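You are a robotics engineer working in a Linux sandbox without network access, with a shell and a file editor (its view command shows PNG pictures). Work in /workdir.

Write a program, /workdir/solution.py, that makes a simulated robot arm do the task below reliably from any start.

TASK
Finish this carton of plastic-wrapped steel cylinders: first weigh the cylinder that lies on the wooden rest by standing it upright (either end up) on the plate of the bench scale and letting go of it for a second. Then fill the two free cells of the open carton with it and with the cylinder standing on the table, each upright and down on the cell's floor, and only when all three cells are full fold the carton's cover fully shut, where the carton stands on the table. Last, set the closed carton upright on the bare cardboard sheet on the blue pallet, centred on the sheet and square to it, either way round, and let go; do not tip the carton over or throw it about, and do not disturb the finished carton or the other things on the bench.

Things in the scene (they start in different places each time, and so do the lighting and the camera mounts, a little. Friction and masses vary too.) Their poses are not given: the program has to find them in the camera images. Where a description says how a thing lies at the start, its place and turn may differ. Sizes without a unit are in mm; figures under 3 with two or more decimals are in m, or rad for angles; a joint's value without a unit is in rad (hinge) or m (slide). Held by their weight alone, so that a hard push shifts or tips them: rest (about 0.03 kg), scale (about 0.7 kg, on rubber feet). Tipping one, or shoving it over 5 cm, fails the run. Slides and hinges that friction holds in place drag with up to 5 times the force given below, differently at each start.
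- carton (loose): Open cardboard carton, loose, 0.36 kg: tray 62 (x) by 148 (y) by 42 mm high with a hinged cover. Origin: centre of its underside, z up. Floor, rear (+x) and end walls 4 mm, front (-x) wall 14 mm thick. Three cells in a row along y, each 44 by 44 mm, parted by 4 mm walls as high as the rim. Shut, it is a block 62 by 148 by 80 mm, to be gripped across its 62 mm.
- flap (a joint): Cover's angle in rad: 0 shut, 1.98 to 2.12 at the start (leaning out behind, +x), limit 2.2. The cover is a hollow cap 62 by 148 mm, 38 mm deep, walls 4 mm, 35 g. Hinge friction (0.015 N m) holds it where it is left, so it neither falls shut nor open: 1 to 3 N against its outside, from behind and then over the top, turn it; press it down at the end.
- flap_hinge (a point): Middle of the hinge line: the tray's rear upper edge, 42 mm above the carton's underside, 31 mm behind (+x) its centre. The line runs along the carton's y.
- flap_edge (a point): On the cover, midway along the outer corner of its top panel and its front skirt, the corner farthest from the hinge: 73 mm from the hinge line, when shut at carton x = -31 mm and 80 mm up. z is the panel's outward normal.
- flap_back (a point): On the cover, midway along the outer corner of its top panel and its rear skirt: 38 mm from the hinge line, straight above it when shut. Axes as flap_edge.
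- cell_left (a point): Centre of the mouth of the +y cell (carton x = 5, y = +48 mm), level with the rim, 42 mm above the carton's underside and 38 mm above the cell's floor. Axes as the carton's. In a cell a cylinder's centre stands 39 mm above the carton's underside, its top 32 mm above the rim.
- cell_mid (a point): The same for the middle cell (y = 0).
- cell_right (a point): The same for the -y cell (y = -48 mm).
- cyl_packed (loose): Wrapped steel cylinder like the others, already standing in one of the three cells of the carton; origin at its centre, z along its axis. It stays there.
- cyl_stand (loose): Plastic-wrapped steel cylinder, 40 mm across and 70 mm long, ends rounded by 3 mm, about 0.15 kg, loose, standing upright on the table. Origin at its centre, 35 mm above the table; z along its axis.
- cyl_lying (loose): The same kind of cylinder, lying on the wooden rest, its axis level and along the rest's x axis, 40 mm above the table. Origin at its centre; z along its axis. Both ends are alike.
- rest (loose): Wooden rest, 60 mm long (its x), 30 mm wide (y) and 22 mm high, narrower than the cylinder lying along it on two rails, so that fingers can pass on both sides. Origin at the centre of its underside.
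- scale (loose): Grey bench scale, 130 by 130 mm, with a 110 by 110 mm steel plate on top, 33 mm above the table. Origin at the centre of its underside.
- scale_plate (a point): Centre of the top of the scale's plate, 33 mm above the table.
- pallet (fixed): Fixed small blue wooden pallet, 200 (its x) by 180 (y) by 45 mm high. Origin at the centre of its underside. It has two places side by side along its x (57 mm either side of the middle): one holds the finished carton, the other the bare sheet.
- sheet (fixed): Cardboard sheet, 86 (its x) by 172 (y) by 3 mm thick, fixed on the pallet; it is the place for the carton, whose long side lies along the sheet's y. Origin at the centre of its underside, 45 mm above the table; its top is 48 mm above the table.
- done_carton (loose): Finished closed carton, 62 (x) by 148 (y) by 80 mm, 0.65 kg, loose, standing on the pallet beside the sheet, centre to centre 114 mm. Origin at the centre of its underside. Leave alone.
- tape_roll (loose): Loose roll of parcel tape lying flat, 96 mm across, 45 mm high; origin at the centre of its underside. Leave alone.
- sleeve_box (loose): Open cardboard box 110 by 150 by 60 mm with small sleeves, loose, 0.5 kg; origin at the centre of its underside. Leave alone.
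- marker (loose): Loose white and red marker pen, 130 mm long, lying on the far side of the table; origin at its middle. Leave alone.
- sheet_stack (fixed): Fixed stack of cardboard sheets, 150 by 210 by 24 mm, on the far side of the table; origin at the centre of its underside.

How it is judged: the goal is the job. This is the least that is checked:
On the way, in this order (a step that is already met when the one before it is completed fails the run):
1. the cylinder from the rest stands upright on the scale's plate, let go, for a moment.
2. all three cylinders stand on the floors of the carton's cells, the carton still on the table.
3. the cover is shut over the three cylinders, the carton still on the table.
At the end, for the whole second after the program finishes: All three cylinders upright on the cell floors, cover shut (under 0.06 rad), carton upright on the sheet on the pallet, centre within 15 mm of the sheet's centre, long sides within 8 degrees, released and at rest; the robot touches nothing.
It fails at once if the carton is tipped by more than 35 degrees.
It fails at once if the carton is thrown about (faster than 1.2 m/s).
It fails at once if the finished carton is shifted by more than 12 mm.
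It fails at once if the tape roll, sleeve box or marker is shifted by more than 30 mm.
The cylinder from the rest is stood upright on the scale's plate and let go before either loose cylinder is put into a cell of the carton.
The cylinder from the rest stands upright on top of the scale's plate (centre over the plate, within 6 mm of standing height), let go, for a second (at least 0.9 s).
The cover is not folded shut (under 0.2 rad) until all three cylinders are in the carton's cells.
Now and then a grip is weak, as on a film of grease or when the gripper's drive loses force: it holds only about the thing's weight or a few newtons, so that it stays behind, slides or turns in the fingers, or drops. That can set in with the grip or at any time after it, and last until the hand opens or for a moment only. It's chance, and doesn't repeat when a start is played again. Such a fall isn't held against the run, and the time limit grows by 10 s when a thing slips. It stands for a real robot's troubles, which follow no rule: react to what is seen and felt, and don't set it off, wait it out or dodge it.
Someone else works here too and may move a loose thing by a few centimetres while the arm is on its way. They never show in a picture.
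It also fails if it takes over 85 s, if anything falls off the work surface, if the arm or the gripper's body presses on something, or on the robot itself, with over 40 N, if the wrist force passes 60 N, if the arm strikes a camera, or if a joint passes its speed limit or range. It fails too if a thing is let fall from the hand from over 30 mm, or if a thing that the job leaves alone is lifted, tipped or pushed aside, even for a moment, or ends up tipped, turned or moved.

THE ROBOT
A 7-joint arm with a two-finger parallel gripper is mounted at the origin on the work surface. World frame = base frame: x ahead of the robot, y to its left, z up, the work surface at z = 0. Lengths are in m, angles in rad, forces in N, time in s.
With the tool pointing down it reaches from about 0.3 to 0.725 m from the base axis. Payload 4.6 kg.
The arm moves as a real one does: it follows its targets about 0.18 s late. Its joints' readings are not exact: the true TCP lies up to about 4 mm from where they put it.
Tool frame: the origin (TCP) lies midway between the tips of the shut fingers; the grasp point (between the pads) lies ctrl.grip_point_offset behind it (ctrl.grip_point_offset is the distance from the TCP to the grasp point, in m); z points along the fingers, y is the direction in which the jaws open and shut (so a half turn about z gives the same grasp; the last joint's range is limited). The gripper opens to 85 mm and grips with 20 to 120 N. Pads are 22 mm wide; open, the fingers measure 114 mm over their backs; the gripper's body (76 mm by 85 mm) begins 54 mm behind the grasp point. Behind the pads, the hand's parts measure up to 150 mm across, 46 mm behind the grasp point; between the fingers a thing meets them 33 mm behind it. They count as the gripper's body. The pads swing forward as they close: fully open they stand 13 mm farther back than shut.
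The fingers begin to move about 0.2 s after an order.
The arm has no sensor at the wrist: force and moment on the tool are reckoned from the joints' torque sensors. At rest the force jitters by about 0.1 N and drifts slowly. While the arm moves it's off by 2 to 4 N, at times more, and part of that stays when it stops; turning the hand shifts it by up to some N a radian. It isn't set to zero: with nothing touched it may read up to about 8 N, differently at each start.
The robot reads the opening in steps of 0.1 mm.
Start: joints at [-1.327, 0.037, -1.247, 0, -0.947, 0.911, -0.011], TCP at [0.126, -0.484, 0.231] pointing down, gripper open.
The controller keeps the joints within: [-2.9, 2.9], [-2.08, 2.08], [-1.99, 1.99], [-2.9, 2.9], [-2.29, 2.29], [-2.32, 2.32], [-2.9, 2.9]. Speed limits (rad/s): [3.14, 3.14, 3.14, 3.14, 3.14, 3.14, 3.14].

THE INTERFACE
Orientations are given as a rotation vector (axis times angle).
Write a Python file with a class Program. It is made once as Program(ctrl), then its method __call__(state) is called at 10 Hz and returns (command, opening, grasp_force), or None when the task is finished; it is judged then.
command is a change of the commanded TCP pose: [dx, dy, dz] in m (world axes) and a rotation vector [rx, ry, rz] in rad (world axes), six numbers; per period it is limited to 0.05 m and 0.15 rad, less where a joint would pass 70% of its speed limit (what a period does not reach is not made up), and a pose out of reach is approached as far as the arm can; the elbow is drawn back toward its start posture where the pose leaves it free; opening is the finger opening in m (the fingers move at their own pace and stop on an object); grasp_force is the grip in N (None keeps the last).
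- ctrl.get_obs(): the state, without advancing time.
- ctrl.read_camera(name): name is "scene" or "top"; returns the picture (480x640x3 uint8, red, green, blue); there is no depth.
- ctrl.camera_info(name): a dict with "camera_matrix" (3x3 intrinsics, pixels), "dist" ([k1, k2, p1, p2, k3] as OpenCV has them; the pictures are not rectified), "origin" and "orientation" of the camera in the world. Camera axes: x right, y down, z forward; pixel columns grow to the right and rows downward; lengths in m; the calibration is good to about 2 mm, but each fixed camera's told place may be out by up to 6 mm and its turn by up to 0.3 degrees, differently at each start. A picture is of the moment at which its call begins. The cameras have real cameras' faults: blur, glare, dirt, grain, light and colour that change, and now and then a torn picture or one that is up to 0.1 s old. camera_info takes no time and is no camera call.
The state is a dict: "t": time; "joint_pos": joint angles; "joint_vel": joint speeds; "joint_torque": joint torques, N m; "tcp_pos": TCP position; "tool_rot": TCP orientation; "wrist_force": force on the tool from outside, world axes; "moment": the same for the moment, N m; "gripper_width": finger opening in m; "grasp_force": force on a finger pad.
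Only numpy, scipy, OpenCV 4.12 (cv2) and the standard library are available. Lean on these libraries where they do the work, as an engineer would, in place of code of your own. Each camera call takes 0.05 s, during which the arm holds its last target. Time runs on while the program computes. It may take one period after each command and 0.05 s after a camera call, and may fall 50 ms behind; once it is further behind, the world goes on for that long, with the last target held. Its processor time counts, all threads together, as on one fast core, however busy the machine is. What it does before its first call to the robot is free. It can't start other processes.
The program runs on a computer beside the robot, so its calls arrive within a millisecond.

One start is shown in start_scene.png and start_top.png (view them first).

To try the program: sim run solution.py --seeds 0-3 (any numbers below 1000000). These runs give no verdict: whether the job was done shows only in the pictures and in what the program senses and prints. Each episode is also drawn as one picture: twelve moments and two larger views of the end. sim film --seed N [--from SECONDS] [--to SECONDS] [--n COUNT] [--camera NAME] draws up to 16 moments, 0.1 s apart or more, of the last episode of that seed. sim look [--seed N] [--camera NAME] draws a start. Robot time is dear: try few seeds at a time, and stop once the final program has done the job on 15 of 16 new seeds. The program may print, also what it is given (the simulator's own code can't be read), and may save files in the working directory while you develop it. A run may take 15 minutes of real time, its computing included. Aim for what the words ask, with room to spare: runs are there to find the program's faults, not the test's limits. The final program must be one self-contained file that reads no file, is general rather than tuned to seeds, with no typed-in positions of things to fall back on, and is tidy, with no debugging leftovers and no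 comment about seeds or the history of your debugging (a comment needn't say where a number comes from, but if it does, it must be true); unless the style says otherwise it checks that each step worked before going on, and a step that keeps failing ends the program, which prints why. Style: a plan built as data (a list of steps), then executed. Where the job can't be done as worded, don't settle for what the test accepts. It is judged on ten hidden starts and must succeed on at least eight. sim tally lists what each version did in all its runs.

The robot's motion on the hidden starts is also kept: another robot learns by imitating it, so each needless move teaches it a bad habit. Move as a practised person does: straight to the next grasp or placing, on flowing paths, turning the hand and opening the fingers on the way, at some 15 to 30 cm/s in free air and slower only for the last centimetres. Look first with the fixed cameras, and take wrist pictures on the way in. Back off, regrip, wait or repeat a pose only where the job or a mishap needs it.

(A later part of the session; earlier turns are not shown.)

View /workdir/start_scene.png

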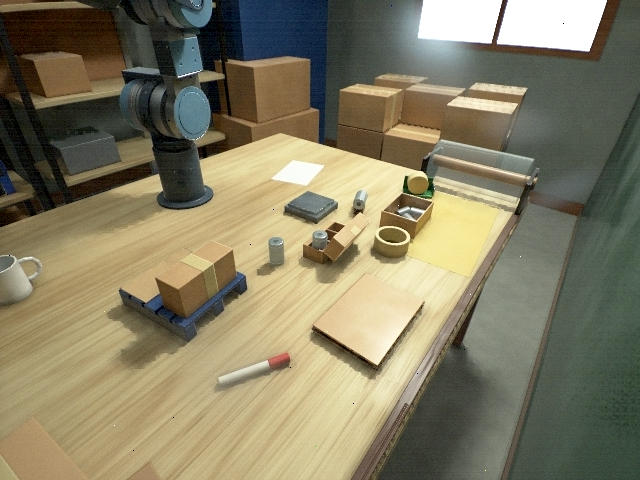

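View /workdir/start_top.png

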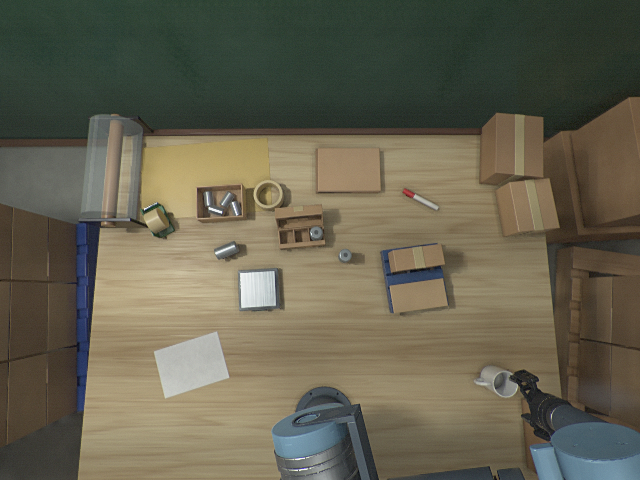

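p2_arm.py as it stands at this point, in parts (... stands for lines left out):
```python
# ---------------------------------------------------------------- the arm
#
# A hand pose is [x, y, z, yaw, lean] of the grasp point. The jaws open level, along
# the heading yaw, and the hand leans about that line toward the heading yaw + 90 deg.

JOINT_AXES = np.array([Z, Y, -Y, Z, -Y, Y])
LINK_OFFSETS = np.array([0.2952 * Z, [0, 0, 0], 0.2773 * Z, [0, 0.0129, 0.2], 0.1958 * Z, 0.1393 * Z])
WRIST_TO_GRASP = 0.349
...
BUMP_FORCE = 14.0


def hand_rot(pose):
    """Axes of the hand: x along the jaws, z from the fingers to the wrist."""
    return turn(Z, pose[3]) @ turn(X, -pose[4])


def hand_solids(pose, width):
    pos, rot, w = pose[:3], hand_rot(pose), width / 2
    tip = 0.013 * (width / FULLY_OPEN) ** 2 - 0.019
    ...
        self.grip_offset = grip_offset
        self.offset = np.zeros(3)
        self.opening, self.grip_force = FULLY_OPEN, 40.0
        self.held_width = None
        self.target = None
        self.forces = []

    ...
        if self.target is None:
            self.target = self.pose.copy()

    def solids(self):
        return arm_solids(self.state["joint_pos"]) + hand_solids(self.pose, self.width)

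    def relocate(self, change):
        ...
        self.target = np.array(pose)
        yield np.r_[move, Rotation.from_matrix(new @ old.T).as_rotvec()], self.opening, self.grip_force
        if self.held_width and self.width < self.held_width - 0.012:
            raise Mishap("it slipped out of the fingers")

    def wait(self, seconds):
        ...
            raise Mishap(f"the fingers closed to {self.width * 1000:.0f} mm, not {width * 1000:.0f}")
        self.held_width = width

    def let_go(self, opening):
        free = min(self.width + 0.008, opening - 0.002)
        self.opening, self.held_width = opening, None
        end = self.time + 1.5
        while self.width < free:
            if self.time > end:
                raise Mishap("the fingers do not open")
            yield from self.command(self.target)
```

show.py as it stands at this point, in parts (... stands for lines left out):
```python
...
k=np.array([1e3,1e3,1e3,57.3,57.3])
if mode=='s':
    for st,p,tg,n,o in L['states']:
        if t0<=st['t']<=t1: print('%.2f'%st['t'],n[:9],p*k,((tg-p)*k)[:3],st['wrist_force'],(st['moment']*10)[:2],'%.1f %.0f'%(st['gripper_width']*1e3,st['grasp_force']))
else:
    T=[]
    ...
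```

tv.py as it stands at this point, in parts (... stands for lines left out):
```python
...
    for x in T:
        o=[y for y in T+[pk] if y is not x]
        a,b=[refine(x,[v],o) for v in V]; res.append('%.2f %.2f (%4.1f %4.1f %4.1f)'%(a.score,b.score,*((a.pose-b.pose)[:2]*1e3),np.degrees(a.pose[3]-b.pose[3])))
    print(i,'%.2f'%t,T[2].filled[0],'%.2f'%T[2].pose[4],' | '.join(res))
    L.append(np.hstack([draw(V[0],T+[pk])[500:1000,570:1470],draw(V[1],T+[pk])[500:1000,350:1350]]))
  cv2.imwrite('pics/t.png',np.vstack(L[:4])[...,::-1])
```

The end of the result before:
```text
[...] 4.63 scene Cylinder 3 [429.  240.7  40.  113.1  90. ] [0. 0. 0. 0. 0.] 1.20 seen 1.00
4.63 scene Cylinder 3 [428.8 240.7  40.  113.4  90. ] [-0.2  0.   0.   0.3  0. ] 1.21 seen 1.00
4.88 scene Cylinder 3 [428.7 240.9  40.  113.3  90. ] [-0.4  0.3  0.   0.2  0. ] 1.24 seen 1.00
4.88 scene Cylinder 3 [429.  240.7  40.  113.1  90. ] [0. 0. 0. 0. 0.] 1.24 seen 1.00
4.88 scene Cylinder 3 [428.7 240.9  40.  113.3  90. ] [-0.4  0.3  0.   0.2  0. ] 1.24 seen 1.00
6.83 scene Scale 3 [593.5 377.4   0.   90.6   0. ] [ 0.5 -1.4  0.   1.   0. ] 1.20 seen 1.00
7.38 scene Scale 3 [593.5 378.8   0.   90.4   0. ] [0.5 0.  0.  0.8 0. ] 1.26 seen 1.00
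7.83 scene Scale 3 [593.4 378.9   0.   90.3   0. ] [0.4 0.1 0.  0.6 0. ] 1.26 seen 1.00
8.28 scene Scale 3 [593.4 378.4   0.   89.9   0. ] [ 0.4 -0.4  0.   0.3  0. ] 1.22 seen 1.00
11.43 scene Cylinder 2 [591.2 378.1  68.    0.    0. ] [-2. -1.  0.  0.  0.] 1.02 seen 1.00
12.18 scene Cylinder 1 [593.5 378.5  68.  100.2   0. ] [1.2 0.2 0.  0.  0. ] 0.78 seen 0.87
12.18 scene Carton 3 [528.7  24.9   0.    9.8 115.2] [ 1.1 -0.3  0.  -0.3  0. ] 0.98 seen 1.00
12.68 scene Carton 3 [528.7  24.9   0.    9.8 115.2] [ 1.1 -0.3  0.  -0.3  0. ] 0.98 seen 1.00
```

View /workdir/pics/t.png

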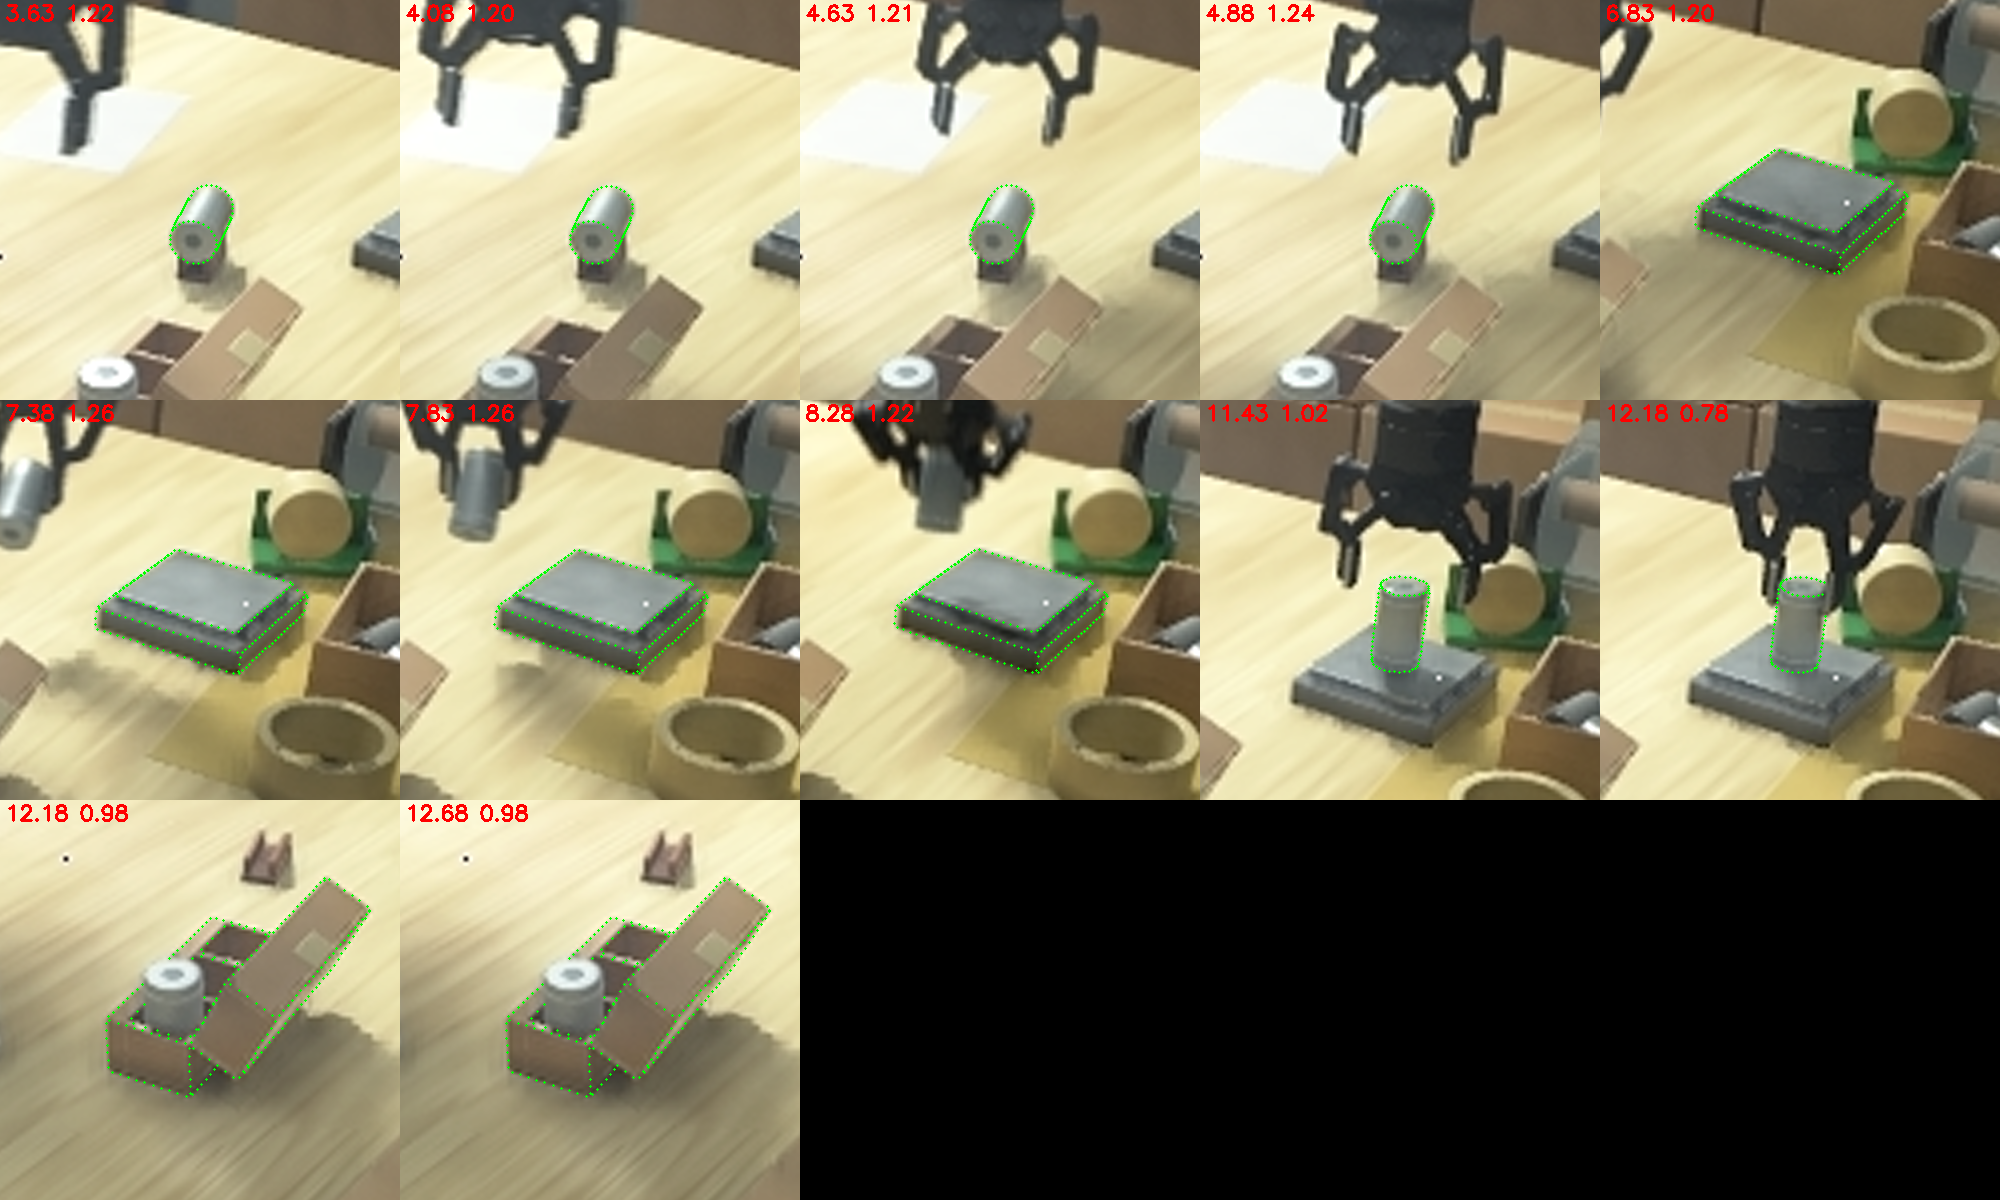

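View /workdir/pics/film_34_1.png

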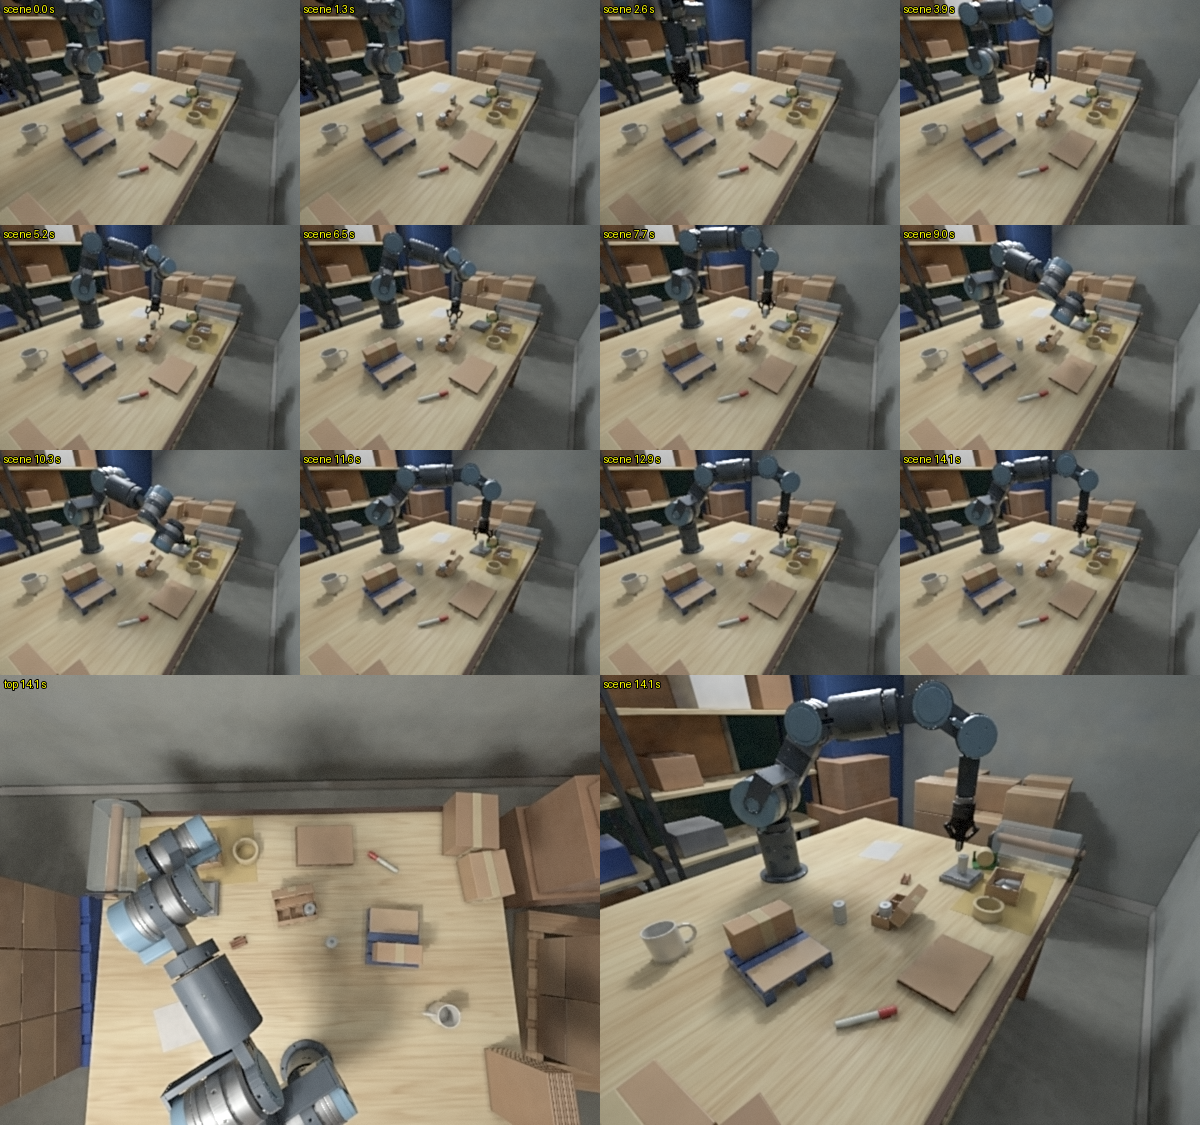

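```bash
cd /workdir; python3 - <<'E'
import re
s=open('p1_vision.py').read()
s=s.replace('"""A rigid thing with pose [x, y, z, yaw, pitch]; it has edges and solids."""','''"""Something with edges and solids. Its pose is [x, y, z, yaw, lean, cover angle].

    Like the hand, it leans about the heading yaw, toward the heading yaw + 90 deg.
    """''')
s=s.replace('''yaw=0.0, pitch=0.0):
        self.pose = np.array([xy[0], xy[1], z, yaw, pitch], float)''','''yaw=0.0, lean=0.0, cover=0.0):
        self.pose = np.array([xy[0], xy[1], z, yaw, lean, cover], float)''')
s=s.replace('''        return turn(Z, self.pose[3])

''','''        return axes_of(self.pose)

''')
s=s.replace('''    @property
    def rot(self):
        return turn(Z, self.pose[3]) @ turn(Y, self.pose[4])

''','')
s=s.replace('''    """Its axis leans from the vertical by pitch, toward the heading yaw."""\n''','')
s=s.replace('''def heading(v)''','''def axes_of(pose):
    """The rotation of a pose [x, y, z, yaw, lean, ...]."""
    return turn(Z, pose[3]) @ turn(X, -pose[4])


def heading(v)''')
s=s.replace("The carton being packed; its pitch is the cover's angle.","The carton being packed; filled lists the cells that hold a cylinder.")
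s=s.replace('''    @property
    def cover_rot(self):
        return self.rot @ turn(Y, self.pose[4])''','''    @property
    def cover(self):
        return self.pose[5]

    @property
    def cover_rot(self):
        return self.rot @ turn(Y, self.cover)''')
s=s.replace("        return Cylinder(self.at(CELLS[cell]), self.pose[2] + FLOOR_Z + CYL_HALF)","        centre = self.at(CELLS[cell] + (FLOOR_Z + CYL_HALF) * Z)\n        return Cylinder(centre, centre[2], *self.pose[3:5])")
s=s.replace("MOVE_YAW, MOVE_PITCH = np.eye(5)","MOVE_YAW, MOVE_LEAN, MOVE_COVER = np.eye(6)").replace("(MOVE_PITCH, cover","(MOVE_COVER, cover")
s=s.replace("np.r_[shift * 0.003, 0, 0, 0]","np.r_[shift * 0.003, 0, 0, 0, 0]").replace("REST_AXIS_Z, angle, np.pi / 2)","REST_AXIS_Z, angle - np.pi / 2, np.pi / 2)")
s=s.replace("0.0, yaw, COVER_OPEN)","yaw=yaw, cover=COVER_OPEN)").replace("MOVE_YAW - np.r_[np.cross(Z, cylinder.pos - carton.pos), 0, 0]","MOVE_YAW - along(np.cross(Z, cylinder.pos - carton.pos))")
s=s.replace('''def search(''','''def along(direction):
    return np.r_[direction, 0, 0, 0]


def search(''')
s=s.replace('''    moves = np.array([f[0]''','''    moves = np.array([f[0]''')
s+='''

def new_steel(views, first_views, near, count=6):
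    """Places near a point where the bench looks more like steel than it did at first."""
    places = grid(near[0] + span(0.3, 0.01), near[1] + span(0.3, 0.01), [0.025])
    gain = np.zeros(len(places))
    for view, first in zip(views, first_views):
        change = brightness_and_blueness(view.image)[1] - brightness_and_blueness(first.image)[1]
        change = cv2.GaussianBlur(change - np.median(change[::4, ::4]), (0, 0), 3)
        pixels = view.camera.project(places).astype(np.float32)
        seen = cv2.remap(change, pixels[None], None, cv2.INTER_LINEAR)[0]
        for solid in view.blockers:
            grown = Solid(solid.centre, solid.rot, solid.half + 0.012, solid.is_round)
            seen[grown.hides(places, view.camera.eye)] = 0
        gain = np.maximum(gain, seen)
    peaks = []
    while len(peaks) < count and gain.max() > 0.06:
        peaks.append(places[gain.argmax()])
        gain[np.linalg.norm(places - peaks[-1], axis=1) < 0.045] = 0
    return peaks
'''
open('p1_vision.py','w').write(s)

s=open('p2_arm.py').read()
a=s.index("def hand_rot"); b=s.index("def hand_solids"); s=s[:a]+s[b:]
s=s.replace("hand_rot(","axes_of(")
s=s.replace("toward the heading yaw + 90 deg.\n","toward the heading yaw + 90 deg.\n# In the hand's axes, x runs along the jaws and z from the fingers to the wrist.\n")
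s=s.replace('''    def solids(self):
        return arm''','''    @property
    def grip_is_weak(self):
        return self.state["grasp_force"] < 0.4 * self.grip_force

    def solids(self):
        return arm''')
s=s.replace('''            raise Mishap("it slipped out''','''            self.held_width = None
            raise Mishap("it slipped out''')
open('p2_arm.py','w').write(s)
E
cat > p3_job.py <<'E'


# ---------------------------------------------------------------- the job

PICK_LEAN = 0.66           # lean of the hand on a lying cylinder; the rest of the quarter turn follows
MOST_LEAN = 0.95
CYL_GRIP_Z = 0.032         # grasp point above a standing cylinder's centre
CARTON_GRIP_Z = 0.049      # deep enough for the pads to hold the tray as well as the cover
CYL_FORCE, CARTON_FORCE = 50.0, 100.0
TRAVEL_Z = 0.065           # above the tape roll and the sleeve box
WEIGH_TIME = 1.2
SHUT = 0.12                # a cover seen below this angle counts as down
RETRIES = 3
TO_WEIGH, FROM_TABLE = "cylinder from the rest", "cylinder from the table"


@dataclass(frozen=True)
class Step:
    action: str
    thing: str


def make_plan(job):
    """The steps that are still to do, from how things are known to be."""
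    plan = []
    for name, cylinder in job.loose.items():
        unweighed = name == TO_WEIGH and not job.weighed
        if job.holding == name:
            actions = ["stand_on_scale", "weigh"]
        elif not cylinder.upright:
            actions = ["grip_lying", "stand_on_scale", "weigh"]
        elif unweighed and job.on_plate(cylinder):
            actions = ["weigh"]
        elif unweighed:
            actions = ["grip_standing", "stand_on_scale", "weigh"]
        else:
            actions = []
        plan += [Step(action, name) for action in actions + ["grip_standing", "put_in_cell"]]
    if job.carton.cover > SHUT:
        plan.append(Step("fold_cover", "carton"))
    if not job.on_sheet():
        plan += [Step("grip_carton", "carton"), Step("set_on_sheet", "carton")]
    return plan


class Job:
    """What is known about the bench, and the steps as generators of commands."""

    def __init__(self, ctrl, arm):
        self.ctrl, self.arm = ctrl, arm
        self.cameras = {name: Camera(ctrl.camera_info(name)) for name in ("top", "scene")}
        self.weighed = False
        self.holding = None    # name of the thing in the hand
        self.grip = None       # its origin in the hand's axes, and its lean from the hand

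    def run(self):
        self.first_views = [View(camera, np.median([self.ctrl.read_camera(name) for _ in range(3)], axis=0)
                                 .astype(np.uint8)) for name, camera in self.cameras.items()]
        self.pallet, self.scale, self.carton, standing, lying = survey(*self.first_views)
        self.loose = {TO_WEIGH: lying, FROM_TABLE: standing}
        yield from self.arm.command(self.arm.target)
        plan, failures = make_plan(self), Counter()
        while plan:
            step = plan.pop(0)
            try:
                yield from getattr(self, step.action)(step.thing)
            except Mishap as mishap:
                self.report(f"{step.action} ({step.thing}) failed: {mishap}")
                failures[step] += 1
                if failures[step] > RETRIES:
                    raise Mishap(f"{step.action} keeps failing") from mishap
                yield from self.recover(step.thing)
                plan = make_plan(self)
        self.report("done")

    def report(self, text):
        print(f"{self.arm.time:.1f} s: {text}")

    # ------------------------------------------------------------ what is known

    def things(self, *without):
        """Everything known on the bench, but for the things of the given names."""
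        known = {"pallet": self.pallet, "scale": self.scale, "carton": self.carton, **self.loose}
        return [thing for name, thing in known.items() if name not in (*without, self.holding)]

    def thing(self, name):
        return self.loose[name] if name in self.loose else getattr(self, name)

    def update(self, name, thing):
        if name in self.loose:
            self.loose[name] = thing
        else:
            setattr(self, name, thing)

    def on_plate(self, cylinder):
        local = (cylinder.pos - self.scale.pos) @ self.scale.rot
        return cylinder.upright and np.abs(local[:2]).max() < 0.045 and local[2] > PLATE_Z + 0.02

    def on_sheet(self):
        off = np.linalg.norm(self.carton.pos - self.pallet.at(Pallet.sheet))
        return off < 0.01 and abs(np.sin(self.carton.pose[3] - self.pallet.pose[3])) < 0.09

    def carton_yaw(self):
        return jaw_yaw(self.carton.pose[3], self.carton.pos)

    def held(self, pose=None):
        """The held thing, for the hand where it is or at another pose."""
        pose = self.arm.pose if pose is None else pose
        thing, (offset, lean) = self.thing(self.holding), self.grip
        return thing.moved_to(np.r_[pose[:3] + axes_of(pose) @ offset, pose[3], pose[4] + lean, thing.pose[5]])

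    def take(self, name, origin, lean):
        """Note how a thing sits in the hand; the jaws have centred it."""
        pose = self.arm.pose
        self.holding = name
        self.grip = (origin - pose[:3]) @ axes_of(pose) * (0, 1, 1), lean - pose[4]

    def upright_at(self, origin, yaw, grip=None):
        """The hand pose that has the held thing upright at this place."""
        offset, lean = grip or self.grip
        pose = np.r_[origin, yaw, np.clip(-lean, -MOST_LEAN, MOST_LEAN)]
        return shifted(pose, -axes_of(pose) @ offset)

    # ------------------------------------------------------------ looking

    def look(self, *names):
        blockers = self.arm.solids()
        return [View(self.cameras[name], self.ctrl.read_camera(name), blockers) for name in names or ["scene"]]

    def find_moved(self, name, views):
        """The thing at a clearly better place than the known one, or None."""
        thing, others = self.thing(name), self.things(name) + ([self.held()] if self.holding else [])
        here = refine(thing, views, others)
        if here.seen < 0.45:
            views = views + self.look("top")
            here = refine(thing, views, others)
        if here.seen < 0.25 or here.score > 0.9 * thing.score:
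            return None
        there = refine(search(thing, views, others, slide(thing, 0.06, 0.32), 1), views, others)
        clearly = there.score > max(1.25 * here.score, 0.55 * thing.score) and there.seen > 0.25
        return there if clearly and np.linalg.norm((there.pose - thing.pose)[:5] * METRIC) > 0.004 else None

    def find_slipped(self, views):
        """The held thing, slid or turned between the pads, if that clearly fits better; or None."""
        expected, others = self.held(), self.things()
        here = search(expected, views, others, slide(expected, 0.006, step=0.002))
        if here.seen < 0.45:
            views = views + self.look("top")
            here = search(expected, views, others, slide(expected, 0.006, step=0.002))
        if here.seen < 0.3:
            return None
        across = along(np.cross(Z, expected.rot[:, 0]))
        freedoms = [(across, 0.016, 0.004), (MOVE_Z, 0.02, 0.004), (MOVE_LEAN, 0.15, 0.15)]
        leans = span(1.35 if self.holding in self.loose else 0.0, 0.45)
        there = best_of(search(expected.moved_to(expected.pose + lean * MOVE_LEAN - 0.01 * MOVE_Z),
                               views, others, freedoms) for lean in leans)
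        there = search(there, views, others, slide(there, 0.002, step=0.002))
        if there.score > max(1.3 * here.score, 0.7) and there.seen > 0.3:
            there.pose[4] = (there.pose[4] + np.pi / 2) % np.pi - np.pi / 2
            return there
        return None

    def noticed_change(self, name, views):
        """Update a thing that was moved or has slipped. A second picture must agree with the first."""
        def find(views):
            return self.find_slipped(views) if name == self.holding else self.find_moved(name, views)

        first = find(views)
        second = first and find(self.look())
        if not second or np.linalg.norm(first.pos - second.pos) > (0.02 if name == self.holding else 0.004):
            return False
        if name == self.holding:
            self.report(f"the {name} has shifted in the fingers")
            self.take(name, second.pos, second.pose[4])
        else:
            self.report(f"the {name} has been moved")
            self.update(name, second)
        return True

    def tracker(self, names, goal, until=0.02):
        """A watch for Arm.follow that keeps the path's end at goal() while the named things shift."""
        due, start = self.arm.time + 0.3, self.arm.pose

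        def watch(left):
            nonlocal due
            if self.holding and self.arm.grip_is_weak and np.linalg.norm(self.arm.pose[:3] - start[:3]) < 0.015:
                raise WeakGrip("the grip is weak")
            if not until < left < 0.35 or self.arm.time < due:
                return None
            due = self.arm.time + (0.2 if left < 0.14 else 0.45)
            views = self.look()
            return goal() if any([self.noticed_change(name, views) for name in names]) else None

        return watch

    def find_cylinder(self, name, near):
        """Look for a cylinder wherever it may have come to rest. Returns None if it does not show."""
        views, others = self.look("top", "scene"), self.things(name)
        carton, last = self.carton, self.loose[name]

        def resting(place, level, reach):
            lying = [Cylinder(place, level + CYL_RADIUS, yaw, np.pi / 2) for yaw in np.arange(6) * np.pi / 6]
            return [(c, slide(c, reach, 0.24)) for c in [Cylinder(place, level + CYL_HALF)] + lying]

        guesses = [(last, slide(last, 0.02, 0.16))] + resting(self.scale.pos, PLATE_Z, 0.052)
        for cell in set(range(3)) - set(carton.filled):
            inside = carton.cylinder_in(cell)
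            guesses += [(inside, slide(inside, 0.002, step=0.002))] + resting(inside.pos, RIM_Z, 0.024)
        for place in new_steel(views, self.first_views, near):
            guesses += resting(place, 0.0, 0.028)
        found = [search(guess, views, others, freedoms, 1) for guess, freedoms in guesses]
        solids = [solid for other in others if other is not carton for solid in other.solids()]
        solids += carton.solids()[1:]
        found = [c for c in found if min(solid.distance(c.pos[None])[0] for solid in solids) > 0.014]
        found = [refine(c, views, others) for c in sorted(found, key=lambda c: -c.score)[:6]]
        found = [c for c in found if c.seen > 0.25 and c.score > 0.6]
        return max(found, key=lambda c: c.score * c.seen ** 0.3, default=None)

    def find_carton(self, near):
        """Look for the full carton on the table, on the pallet or leaning across the pallet's edge."""
        views, others = self.look("top", "scene"), self.things("carton")
        stances = [(0.0, 0.0), (SHEET_Z, 0.0)] + [(0.074 * abs(np.sin(lean)), lean) for lean in (-0.55, -0.35, 0.35, 0.55)]
        covers = [self.carton.cover] if self.loose else [0.0, 0.3, 0.7, 1.2, 1.7, COVER_OPEN]
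        found = []
        for (z, lean), cover in [(s, covers[0]) for s in stances] + list(product(stances[:2], covers[1:])):
            guess = self.carton.moved_to([*near[:2], z, near[3], lean, cover])
            guess = search(guess, views, others, slide(guess, 0.05, 0.3, 0.005), 1)
            freedoms = slide(guess, 0.004, 0.04, 0.004) + [(MOVE_COVER, 0.21, 0.07)]
            if lean:
                freedoms.append((MOVE_LEAN + 0.07 * np.sign(lean) * MOVE_Z, 0.1, 0.05))
            found.append(refine(search(guess, views, others, freedoms, 2), views, others))
        carton = best_of(found)
        return carton if carton.score > 0.45 else None

    # ------------------------------------------------------------ moving

    def clearance(self, poses, *without):
        """For each pose, the least distance of the hand and its load from the things on the bench."""
        solids = hand_solids(np.zeros(5), max(self.arm.opening, self.arm.held_width or 0))
        if self.holding:
            solids += self.held(np.zeros(5)).solids()[:2]
        local = np.concatenate([solid.points(4) for solid in solids])
        points = np.concatenate([pose[:3] + local @ axes_of(pose).T for pose in poses])
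        gaps = [solid.distance(points) for thing in self.things(*without) for solid in thing.solids()]
        return np.min(gaps, axis=0).reshape(len(poses), -1).min(1)

    def route(self, goal, lift, drop, detours=()):
        """Straight up by lift, over or around whatever is in the way, and straight down by drop."""
        start = self.arm.target
        a, b = shifted(start, lift * Z), shifted(goal, drop * Z)
        via = []
        if abs(heading(a) - heading(b)) > 1.2:
            middle = (heading(a) + heading(b)) / 2
            via = [np.array([0.5 * np.cos(middle), 0.5 * np.sin(middle), max(a[2], b[2])])]
        leave = Z if lift else unit((via[0] if via else b[:3]) - a[:3] + 1e-6 * Z)
        options = [(points, rise) for rise in (0, 0.02) for points in (via, *detours)]
        options += [(via, rise) for rise in (0.04, 0.06, 0.09, 0.12, 0.16)]
        for points, rise in options:
            curve = swoop(a, b, leave, Z, points, rise)
            gaps = self.clearance(curve[np.linspace(0, len(curve) - 1, 24).astype(int)])
            if gaps.min() > min(0.015, gaps[0] - 0.002, gaps[-1] - 0.002):
                break
        return straight(start, a), curve, straight(b, goal)

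    def lift_needed(self):
        """How far the hand must rise before it can move sideways."""
        pose = self.arm.target
        if self.holding:
            return max(0.02, TRAVEL_Z + 0.015 - self.held(pose).pose[2])
        tops = [solid.points(2)[:, 2].max() for thing in self.things() for solid in thing.solids()
                if solid.distance(pose[None, :3])[0] < 0.025]
        return max(0.0, max([TRAVEL_Z] + tops) + 0.024 - pose[2])

    def reach_for(self, name, goal, drop):
        """Bring the open hand down around a thing, following it if it is moved."""
        gap = (goal() - self.arm.target) * METRIC
        if np.linalg.norm(gap[:3]) < 0.04 and np.linalg.norm(gap[:2]) < 0.02 and abs(gap[3]) < 0.25:
            if np.linalg.norm(gap) > 0.003:
                yield from self.arm.follow(Path(straight(self.arm.target, goal())))
            return
        path = Path(*self.route(goal(), self.lift_needed(), drop), slow=[(drop - 0.005, 0, 0.09)])
        if (yield from self.arm.follow(path, self.tracker([name], goal), feel=drop, touch=7.0)):
            raise Mishap("the fingers came down on something")

    def release(self, opening):
        thing = self.held()
        yield from self.arm.let_go(opening)
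        self.holding = None
        return thing

    # ------------------------------------------------------------ steps

    def lying_grasp(self, cylinder, side):
        pose = np.r_[cylinder.pos, jaw_yaw(cylinder.pose[3], cylinder.pos), side * PICK_LEAN]
        return shifted(pose, 0.012 * axes_of(pose)[:, 2])

    def standing_grasp(self, name):
        cylinder = self.loose[name]
        yaws = self.carton_yaw() + np.array([0, 0.3, -0.3, 0.6, -0.6, 0.9, 1.2, 1.5])
        poses = [np.r_[cylinder.pos + CYL_GRIP_Z * Z, jaw_yaw(yaw, cylinder.pos), 0] for yaw in yaws]
        return poses[np.minimum(self.clearance(poses, name), 0.01).argmax()]

    def stand_yaw(self, name, yaw_now, grip):
        """The cost and the yaw of the handiest way to stand a cylinder on the scale."""
        centre = self.scale.at((PLATE_Z + CYL_HALF) * Z)
        yaws = heading(centre) + 0.4 + span(1.4, 0.1)
        poses = [self.upright_at(centre, yaw, grip) for yaw in yaws]
        costs = np.abs(yaws - yaw_now) + 1.1 * np.abs(yaws - self.carton_yaw())
        costs += 300 * np.maximum(0, 0.025 - self.clearance(poses, name, "scale"))
        costs += [0 if in_arm_range(pose) else 50 for pose in poses]
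        return costs.min(), yaws[costs.argmin()]

    def grip_lying(self, name):
        def cost(side):
            pose = self.lying_grasp(self.loose[name], side)
            grip = -0.012 * Z, side * (np.pi / 2 - PICK_LEAN)
            hides = (self.cameras["scene"].eye - pose[:3])[:2] @ axes_of(pose)[:2, 2] > 0
            return (self.stand_yaw(name, pose[3], grip)[0] + 2 * hides + 50 * (not in_arm_range(pose))
                    + 400 * max(0, 0.02 - self.clearance([pose], name)[0]))

        self.arm.opening = 0.078
        side = min((1, -1), key=cost)
        yield from self.reach_for(name, lambda: self.lying_grasp(self.loose[name], side), 0.06)
        yield from self.arm.close_on(2 * CYL_RADIUS, CYL_FORCE)
        self.take(name, self.loose[name].pos, side * np.pi / 2)

    def stand_on_scale(self, name):
        yaw = self.stand_yaw(name, self.arm.target[3], self.grip)[1]

        def goal():
            return self.upright_at(self.scale.at((PLATE_Z + CYL_HALF - 0.016) * Z), yaw)

        path = Path(*self.route(goal(), self.lift_needed(), 0.045), slow=[(0.027, 0, CREEP)])
        if not (yield from self.arm.follow(path, self.tracker(["scale", name], goal, 0.03), feel=0.04)):
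            raise Mishap("the scale's plate was not felt")
        cylinder = yield from self.release(FULLY_OPEN)
        self.loose[name] = cylinder.moved_to([*cylinder.pos[:2], PLATE_Z + CYL_HALF, 0, 0, 0])

    def weigh(self, name):
        """Leave the cylinder alone on the plate, while the open hand swings upright around it."""
        end = self.arm.time + WEIGH_TIME
        self.arm.opening = FULLY_OPEN
        yield from self.reach_for(name, lambda: self.standing_grasp(name), 0.035)
        yield from self.arm.settle(0.006)
        expected = self.loose[name]
        seen = search(expected, self.look(), self.things(name), slide(expected, 0.012))
        if seen.score < 0.7:
            seen = self.find_cylinder(name, expected.pos)
        if not (seen and self.on_plate(seen)):
            raise Mishap("it does not stand on the plate")
        if np.linalg.norm(seen.pos - expected.pos) < 0.014:
            self.arm.relocate(0.7 * (seen.pos - expected.pos))
        self.loose[name] = seen
        yield from self.arm.wait(end - self.arm.time)
        self.weighed = True

    def grip_standing(self, name):
        self.arm.opening = FULLY_OPEN
        yield from self.reach_for(name, lambda: self.standing_grasp(name), 0.035)
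        yield from self.arm.close_on(2 * CYL_RADIUS, CYL_FORCE)
        self.take(name, self.loose[name].pos, 0.0)
        expected = self.held()
        seen = search(expected, self.look(), self.things(), [(along(expected.rot[:, 0]), 0.008, 0.002)])
        if seen.score > 0.55:
            self.arm.relocate(seen.pos - expected.pos)

    def put_in_cell(self, name):
        arm, eye = self.arm, self.cameras["scene"].eye
        cell = max(set(range(3)) - set(self.carton.filled),
                   key=lambda c: np.linalg.norm(self.carton.at(CELLS[c]) - eye))

        def over_cell(bottom=0.082):
            return self.upright_at(self.carton.at(CELLS[cell] + (bottom + CYL_HALF) * Z), self.carton_yaw())

        path = Path(*self.route(over_cell(), self.lift_needed(), 0.004))
        yield from arm.follow(path, self.tracker(["carton"], over_cell, 0.05))
        for _ in range(RETRIES + 1):
            yield from self.line_up(name, over_cell)
            mouth, floor = over_cell(RIM_Z + 0.02), over_cell(FLOOR_Z - 0.005)
            way_in = Path(straight(arm.target, mouth), straight(mouth, floor), speed=0.12,
                          slow=[(0.047, 0.034, 0.028), (0.009, 0, CREEP)])
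            yield from arm.follow(way_in, feel=0.06, touch=6.0)
            if self.held().pose[2] - CYL_HALF < FLOOR_Z + 0.012:
                break
            self.report(f"the {name} caught on the rim")
            yield from arm.follow(Path(straight(arm.target, over_cell())))
        else:
            raise Mishap("it does not go into the cell")
        self.loose[name] = yield from self.release(0.052)
        inside, views = self.carton.cylinder_in(cell), self.look()
        down, up = (search(inside.moved_to(inside.pose + z * MOVE_Z), views, self.things(name),
                           slide(inside, 0.004, step=0.002)) for z in (0.0, RIM_Z - FLOOR_Z))
        if up.score > max(1.3 * down.score, 0.6):
            raise Mishap("it stands on the rim")
        self.count_in(name, cell)

    def count_in(self, name, cell):
        del self.loose[name]
        self.carton.filled += (cell,)

    def line_up(self, name, over_cell):
        """Measure the carton and the cylinder above it in the same picture."""
        for _ in range(RETRIES):
            yield from self.arm.settle(0.002)
            views = self.look()
            if not any([self.noticed_change(thing, views) for thing in ("carton", name)]):
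                break
            if abs(self.grip[1]) > 0.3 or -self.grip[0][2] < CYL_GRIP_Z - 0.012:
                raise Mishap("it sits badly in the fingers")
            yield from self.arm.follow(Path(straight(self.arm.target, over_cell())))
        expected = self.held()
        self.carton = refine(self.carton, views, self.things("carton") + [expected], cover=0.04)
        seen = search(expected, views, self.things(), slide(expected, 0.004, step=0.002), 4)
        if seen.score > 0.5 and seen.seen > 0.25:
            self.arm.relocate(seen.pos - expected.pos)

    def fold_pose(self, angle):
        """The hand with the shut fingers' leading corner against the cover at this angle.

        The corner creeps toward the cover's outer edge as it goes, so that friction helps.
        """
        inset = np.interp(angle, (0, COVER_OPEN), (0.009, 0.02))
        if angle > np.pi / 2:
            corner = turn(Y, angle) @ (-0.062, 0, 0.038) - inset * Z
        else:
            corner = turn(Y, angle) @ (inset - 0.062, 0, 0.038)
        place = self.carton.at(HINGE + corner + 0.010 * X) + self.arm.grip_offset * Z
        return np.r_[place, self.carton_yaw(), 0]

    def fold_cover(self, name):
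        arm = self.arm

        def behind():
            return shifted(self.fold_pose(self.carton.cover), 0.014 * self.carton.cover_rot[:, 2] * (1, 1, self.carton.cover < np.pi / 2))

        def watch(left):
            if arm.pose[2] > CARTON_TOP + 0.01:
                arm.opening, arm.grip_force = 0.0, 40.0
            return track(left)

        track = self.tracker([name], behind)
        yield from arm.follow(Path(*self.route(behind(), self.lift_needed(), 0.035)), watch)
        arc = [self.fold_pose(angle) for angle in np.linspace(self.carton.cover, 0, 40)]
        path = Path([arm.target], arc, straight(arc[-1], shifted(arc[-1], -0.008 * Z)),
                    slow=[(0.014, 0, CREEP)], speed=0.13)
        if not (yield from arm.follow(path, feel=0.03, touch=7.0)):
            raise Mishap("the cover was not felt to come down")
        error = arc[-1][2] - arm.pose[2]
        if abs(error) > 0.007:
            raise Mishap("the cover does not shut")
        arm.relocate(error * Z)
        self.carton.pose[5] = 0.0

    def grip_carton(self, name):
        arm = self.arm

        def goal(height=0.0):
            carton, yaw = self.carton, self.carton_yaw()
            return np.r_[carton.at((CARTON_GRIP_Z + height) * Z), yaw, carton.pose[4] * np.cos(yaw - carton.pose[3])]

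        arm.opening = FULLY_OPEN
        yield from arm.follow(Path(*self.route(goal(0.06), min(self.lift_needed(), 0.005), 0.0)))
        yield from arm.opened(0.07)
        views, others = self.look(), self.things(name)
        self.carton = refine(search(self.carton, views, others, slide(self.carton, 0.052, 0.3)), views, others, 0.2)
        if self.carton.cover > SHUT:
            raise Mishap("the cover stands open")
        path = Path(straight(arm.target, goal(0.052)), straight(goal(0.052), goal()), slow=[(0.05, 0, 0.08)])
        if (yield from arm.follow(path, self.tracker([name], goal), feel=0.06, touch=7.0)):
            raise Mishap("the fingers came down on something")
        yield from arm.close_on(2 * CARTON_HALF[0], CARTON_FORCE)
        self.take(name, self.carton.pos, goal()[4])

    def set_on_sheet(self, name):
        arm, centre = self.arm, self.pallet.at(Pallet.sheet)
        goal = self.upright_at(centre - 0.006 * Z, jaw_yaw(self.pallet.pose[3], centre))
        lane = self.pallet.rot[:, 1] * np.sign(self.pallet.rot[:, 1] @ (self.carton.pos - centre))
        detours = [[goal[:3] + out * lane + 0.035 * Z] for out in (0.12, 0.18, 0.24)]
        lift = max(0.015, 0.04 - self.carton.pos[2])

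        def watch(left):
            if arm.grip_is_weak and self.pallet.solids()[0].distance(self.held().solids()[0].points(3) * (1, 1, 0)).min() > 0.015:
                raise WeakGrip("the grip is weak")

        path = Path(*self.route(goal, lift, 0.022, detours), slow=[(0.012, 0, CREEP)])
        yield from arm.follow(path, watch, feel=0.022, touch=6.0)
        self.carton = yield from self.release(0.08)
        self.carton.pose[2], self.carton.pose[4] = SHEET_Z, 0.0
        yield from arm.follow(Path(straight(arm.target, shifted(arm.target, 0.075 * Z))))
        yield from arm.settle(0.01)
        views, others = self.look("top", "scene"), self.things(name)
        self.carton = refine(search(self.carton, views, others, slide(self.carton, 0.024, 0.15)), views, others, 0.2)
        if self.carton.score < 0.45 or not self.on_sheet() or self.carton.cover > SHUT:
            raise Mishap("it does not stand shut and square on the sheet")

    # ------------------------------------------------------------ after a mishap

    def put_down(self):
        """Lower the held thing to the level that it was taken from, and let go."""
        arm, name = self.arm, self.holding
        yield from arm.command(arm.pose)
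        depth = self.held().pose[2] - self.thing(name).pose[2] + 0.002
        try:
            if depth > 0.003:
                path = Path(straight(arm.target, shifted(arm.target, -depth * Z)), speed=0.06, slow=[(0.008, 0, CREEP)])
                yield from arm.follow(path, feel=depth)
        except Mishap as mishap:
            self.report(mishap)
        yield from self.release(FULLY_OPEN)

    def recover(self, name, mishap):
        """Make the hand safe, and find the thing again."""
        arm = self.arm
        if arm.held_width and (name == "carton" or isinstance(mishap, WeakGrip)):
            yield from self.put_down()
        elif arm.held_width:
            return
        near, self.holding, arm.opening = arm.pose.copy(), None, max(arm.opening, 0.078)
        yield from arm.command(arm.pose)
        if name != "carton":
            self.noticed_change("carton", self.look())
        for attempt in range(3):
            if attempt or not isinstance(mishap, WeakGrip):
                yield from arm.follow(Path(*self.stand_back(attempt)))
            yield from arm.opened(0.07)
            found = self.find_carton(near) if name == "carton" else (yield from self.find_at_rest(name, near))
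            if found:
                break
        else:
            raise Mishap(f"cannot find the {name} again")
        self.update(name, found)
        if name in self.loose:
            for cell in range(3):
                if np.linalg.norm(found.pos - self.carton.cylinder_in(cell).pos) < 0.008:
                    self.count_in(name, cell)

    def stand_back(self, attempt):
        """A path that clears the cameras' view: just upward at first, then farther and aside."""
        start = self.arm.target
        up = shifted(start, max(0.01, (0.13, 0.2, 0.22)[attempt] - start[2]) * Z)
        aside = up * (1, 1, 1, 1, 0)
        if attempt == 2:
            swing = -0.7 * np.sign(start[1])
            aside[:2], aside[3] = 0.45 * unit(turn(Z, swing)[:2, :2] @ up[:2]), up[3] + swing
        return straight(start, up), straight(up, aside)

    def find_at_rest(self, name, near):
        """Find a cylinder, and follow it until it has stopped rolling."""
        before = None
        for _ in range(12):
            found = self.find_cylinder(name, near)
            if not found or found.upright and before and before.upright or before and np.linalg.norm(found.pos - before.pos) < 0.002:
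                break
            before, near = found, found.pos
            yield from self.arm.wait(0.2)
        return found


class Program:
    def __init__(self, ctrl):
        self.arm = Arm(ctrl.grip_point_offset)
        self.commands = Job(ctrl, self.arm).run()

    def __call__(self, state):
        self.arm.sense(state)
        try:
            return next(self.commands, None)
        except Mishap as mishap:
            print(f"Giving up: {mishap}")
            return None
E
python3 - <<'E'
s=open('/workdir/p3_job.py').read(); s=s.replace("self.recover(step.thing)","self.recover(step.thing, mishap)"); open('/workdir/p3_job.py','w').write(s)
s=open('/workdir/p1_vision.py').read(); s=s.replace('''def confirm(''','''class WeakGrip(Mishap):
    """The pads have lost their force while the thing can still be put back down."""


def confirm('''); open('/workdir/p1_vision.py','w').write(s)
s=open('/workdir/p2_arm.py').read(); a=s.index("    def let_go")
s=s[:a]+'''    def let_go(self, opening):
        self.opening, self.held_width = opening, None
        yield from self.opened(min(self.width + 0.008, opening - 0.002))

    def opened(self, width):
        end = self.time + 1.5
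        while self.width < width:
            if self.time > end:
                raise Mishap("the fingers do not open")
            yield from self.command(self.target)
'''
open('/workdir/p2_arm.py','w').write(s)
E
sed -i 's/57.3,57.3\])/57.3,57.3,57.3])/; s/p\*k,((tg-p)\*k)/p*k[:5],((tg-p)*k[:5])/' show.py; sed -i 's/T\[2\].pose\[4\]/T[2].pose[5]/' tv.py
sh build.sh; time sim run dev.py --seeds 0-3
```

```text
seed 0: ran (46.43 s, 3.92 s of it while the program computed)
  peaks (forces smoothed over 0.04 s; joint_speed as a share of its limit): {'wrist_N': 57.66, 'joint_speed': 0.56}
  printed:
    16.8 s: grip_standing (cylinder from the table) failed: the hand bumped into something
    24.9 s: fold_cover (carton) failed: the hand bumped into something
    29.6 s: grip_carton (carton) failed: the hand bumped into something
    34.1 s: set_on_sheet (carton) failed: the hand bumped into something
    37.1 s: fold_cover (carton) failed: the hand bumped into something
    40.9 s: fold_cover (carton) failed: the cover was not felt to come down
    45.1 s: fold_cover (carton) failed: the cover was not felt to come down
    Giving up: fold_cover keeps failing
    key 390813 1.0:grip_lying 6.2:stand_on_scale 10.3:weigh 11.7:rel[ 1.8 -1.4  0. ] 11.7:grip_standing 12.5:rel[ 2.7 -0.6  0. ] 12.5:put_in_cell 14.3:rel[-2.2  1.1  0. ] 16.4:grip_standing 16.8:recover 18.1:grip_standing 21.0:rel[-1.   0.2  0. ] 21.0:put_in_cell 22.6:rel[0.9 0.3 0. ] 24.6:fold_cover 24.9:recover 25.6:fold_cover 29.4:rel[0.  0.  0.8] 29.4:grip_carton 29.6:recover 30.2:grip_carton 32.7:set_on_sheet 34.1:recover 36.3:fold_cover 37.1:recover 37.7:fold_cover 40.9:recover 41.6:fold_cover offset [ 2.1 -0.4  0.8]
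seed 1: ran (47.18 s, 4.03 s of it while the program computed)
  peaks (forces smoothed over 0.04 s; joint_speed as a share of its limit): {'wrist_N': 47.92, 'joint_speed': 0.36}
  printed:
    17.1 s: grip_standing (cylinder from the table) failed: the hand bumped into something
    26.1 s: fold_cover (carton) failed: the hand bumped into something
    30.7 s: grip_carton (carton) failed: the hand bumped into something
    34.1 s: set_on_sheet (carton) failed: the hand bumped into something
    38.0 s: set_on_sheet (carton) failed: the hand bumped into something
    41.9 s: set_on_sheet (carton) failed: the hand bumped into something
    45.9 s: set_on_sheet (carton) failed: the hand bumped into something
    Giving up: set_on_sheet keeps failing
    key 372419 1.0:grip_lying 6.3:stand_on_scale 10.3:weigh 11.7:rel[-1.7  0.4  0. ] 11.7:grip_standing 12.5:rel[1.2 0.2 0. ] 12.5:put_in_cell 14.7:rel[-3.2  2.3  0. ] 16.7:grip_standing 17.1:recover 18.7:grip_standing 21.6:rel[0. 0. 0.] 21.6:put_in_cell 23.5:rel[ 0.9 -1.1  0. ] 25.6:fold_cover 26.1:recover 26.7:fold_cover 30.5:rel[0.  0.  0.8] 30.5:grip_carton 30.7:recover 31.3:grip_carton 33.9:set_on_sheet 34.1:recover 35.3:grip_carton 37.8:set_on_sheet 38.0:recover 39.2:grip_carton 41.7:set_on_sheet 41.9:recover 43.1:grip_carton 45.7:set_on_sheet offset [-2.9  1.7  0.8]
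seed 2: ran (43.52 s, 2.47 s of it while the program computed)
  peaks (forces smoothed over 0.04 s; joint_speed as a share of its limit): {'wrist_N': 59.52, 'joint_speed': 0.49}; upsets: ['scale was moved 19 mm at 4.5 s']
  printed:
    7.4 s: the scale has been moved
    22.7 s: fold_cover (carton) failed: the hand bumped into something
    27.3 s: grip_carton (carton) failed: the hand bumped into something
    30.6 s: set_on_sheet (carton) failed: the hand bumped into something
    34.5 s: set_on_sheet (carton) failed: the hand bumped into something
    38.3 s: set_on_sheet (carton) failed: the hand bumped into something
    42.2 s: set_on_sheet (carton) failed: the hand bumped into something
    Giving up: set_on_sheet keeps failing
    key 383685 1.0:grip_lying 6.3:stand_on_scale 10.1:weigh 11.5:rel[0.7 1.4 0. ] 11.5:grip_standing 12.2:rel[ 1.7 -0.2  0. ] 12.2:put_in_cell 13.9:rel[-0.7 -1.8  0. ] 15.9:grip_standing 18.7:rel[-0.7  0.1  0. ] 18.7:put_in_cell 20.4:rel[-0.2  0.3  0. ] 22.4:fold_cover 22.7:recover 23.4:fold_cover 27.1:rel[0.  0.  1.1] 27.1:grip_carton 27.3:recover 27.9:grip_carton 30.4:set_on_sheet 30.6:recover 31.8:grip_carton 34.3:set_on_sheet 34.5:recover 35.7:grip_carton 38.1:set_on_sheet 38.3:recover 39.5:grip_carton 42.0:set_on_sheet offset [ 0.7 -0.2  1.1]
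seed 3: ran (52.31 s, 5.61 s of it while the program computed)
  peaks (forces smoothed over 0.04 s; joint_speed as a share of its limit): {'wrist_N': 46.34, 'joint_speed': 0.49}; upsets: ['scale was moved 25 mm at 4.2 s']
  printed:
    7.3 s: the scale has been moved
    12.7 s: put_in_cell (cylinder from the rest) failed: the grip is weak
    20.9 s: grip_standing (cylinder from the table) failed: the hand bumped into something
    30.1 s: fold_cover (carton) failed: the hand bumped into something
    35.1 s: grip_carton (carton) failed: the hand bumped into something
    38.7 s: set_on_sheet (carton) failed: the hand bumped into something
    42.8 s: set_on_sheet (carton) failed: the hand bumped into something
    47.0 s: set_on_sheet (carton) failed: the hand bumped into something
    51.0 s: set_on_sheet (carton) failed: the hand bumped into something
    Giving up: set_on_sheet keeps failing
    key 397766 0.9:grip_lying 6.2:stand_on_scale 10.3:weigh 11.7:rel[ 0.  -3.5  0. ] 11.7:grip_standing 12.5:rel[2.2 0.  0. ] 12.5:put_in_cell 12.7:recover 14.6:grip_standing 15.9:rel[-1.5 -0.   0. ] 15.9:put_in_cell 18.4:rel[-2.   1.5  0. ] 20.5:grip_standing 20.9:recover 22.4:grip_standing 25.6:rel[-0.2 -0.   0. ] 25.6:put_in_cell 27.7:rel[0.  0.4 0. ] 29.8:fold_cover 30.1:recover 30.8:fold_cover 34.9:rel[0.  0.  0.6] 34.9:grip_carton 35.1:recover 35.7:grip_carton 38.5:set_on_sheet 38.7:recover 39.9:grip_carton 42.6:set_on_sheet 42.8:recover 44.0:grip_carton 46.8:set_on_sheet 47.0:recover 48.2:grip_carton 50.8:set_on_sheet offset [-1.5 -1.6  0.6]
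seed 0 drawn, picture: /workdir/pics/film_38_0.png
seed 1 drawn, picture: /workdir/pics/film_38_1.png
seed 2 drawn, picture: /workdir/pics/film_38_2.png
seed 3 drawn, picture: /workdir/pics/film_38_3.png
4 run

real	3m47.677s
user	0m0.067s
sys	0m0.009s
```

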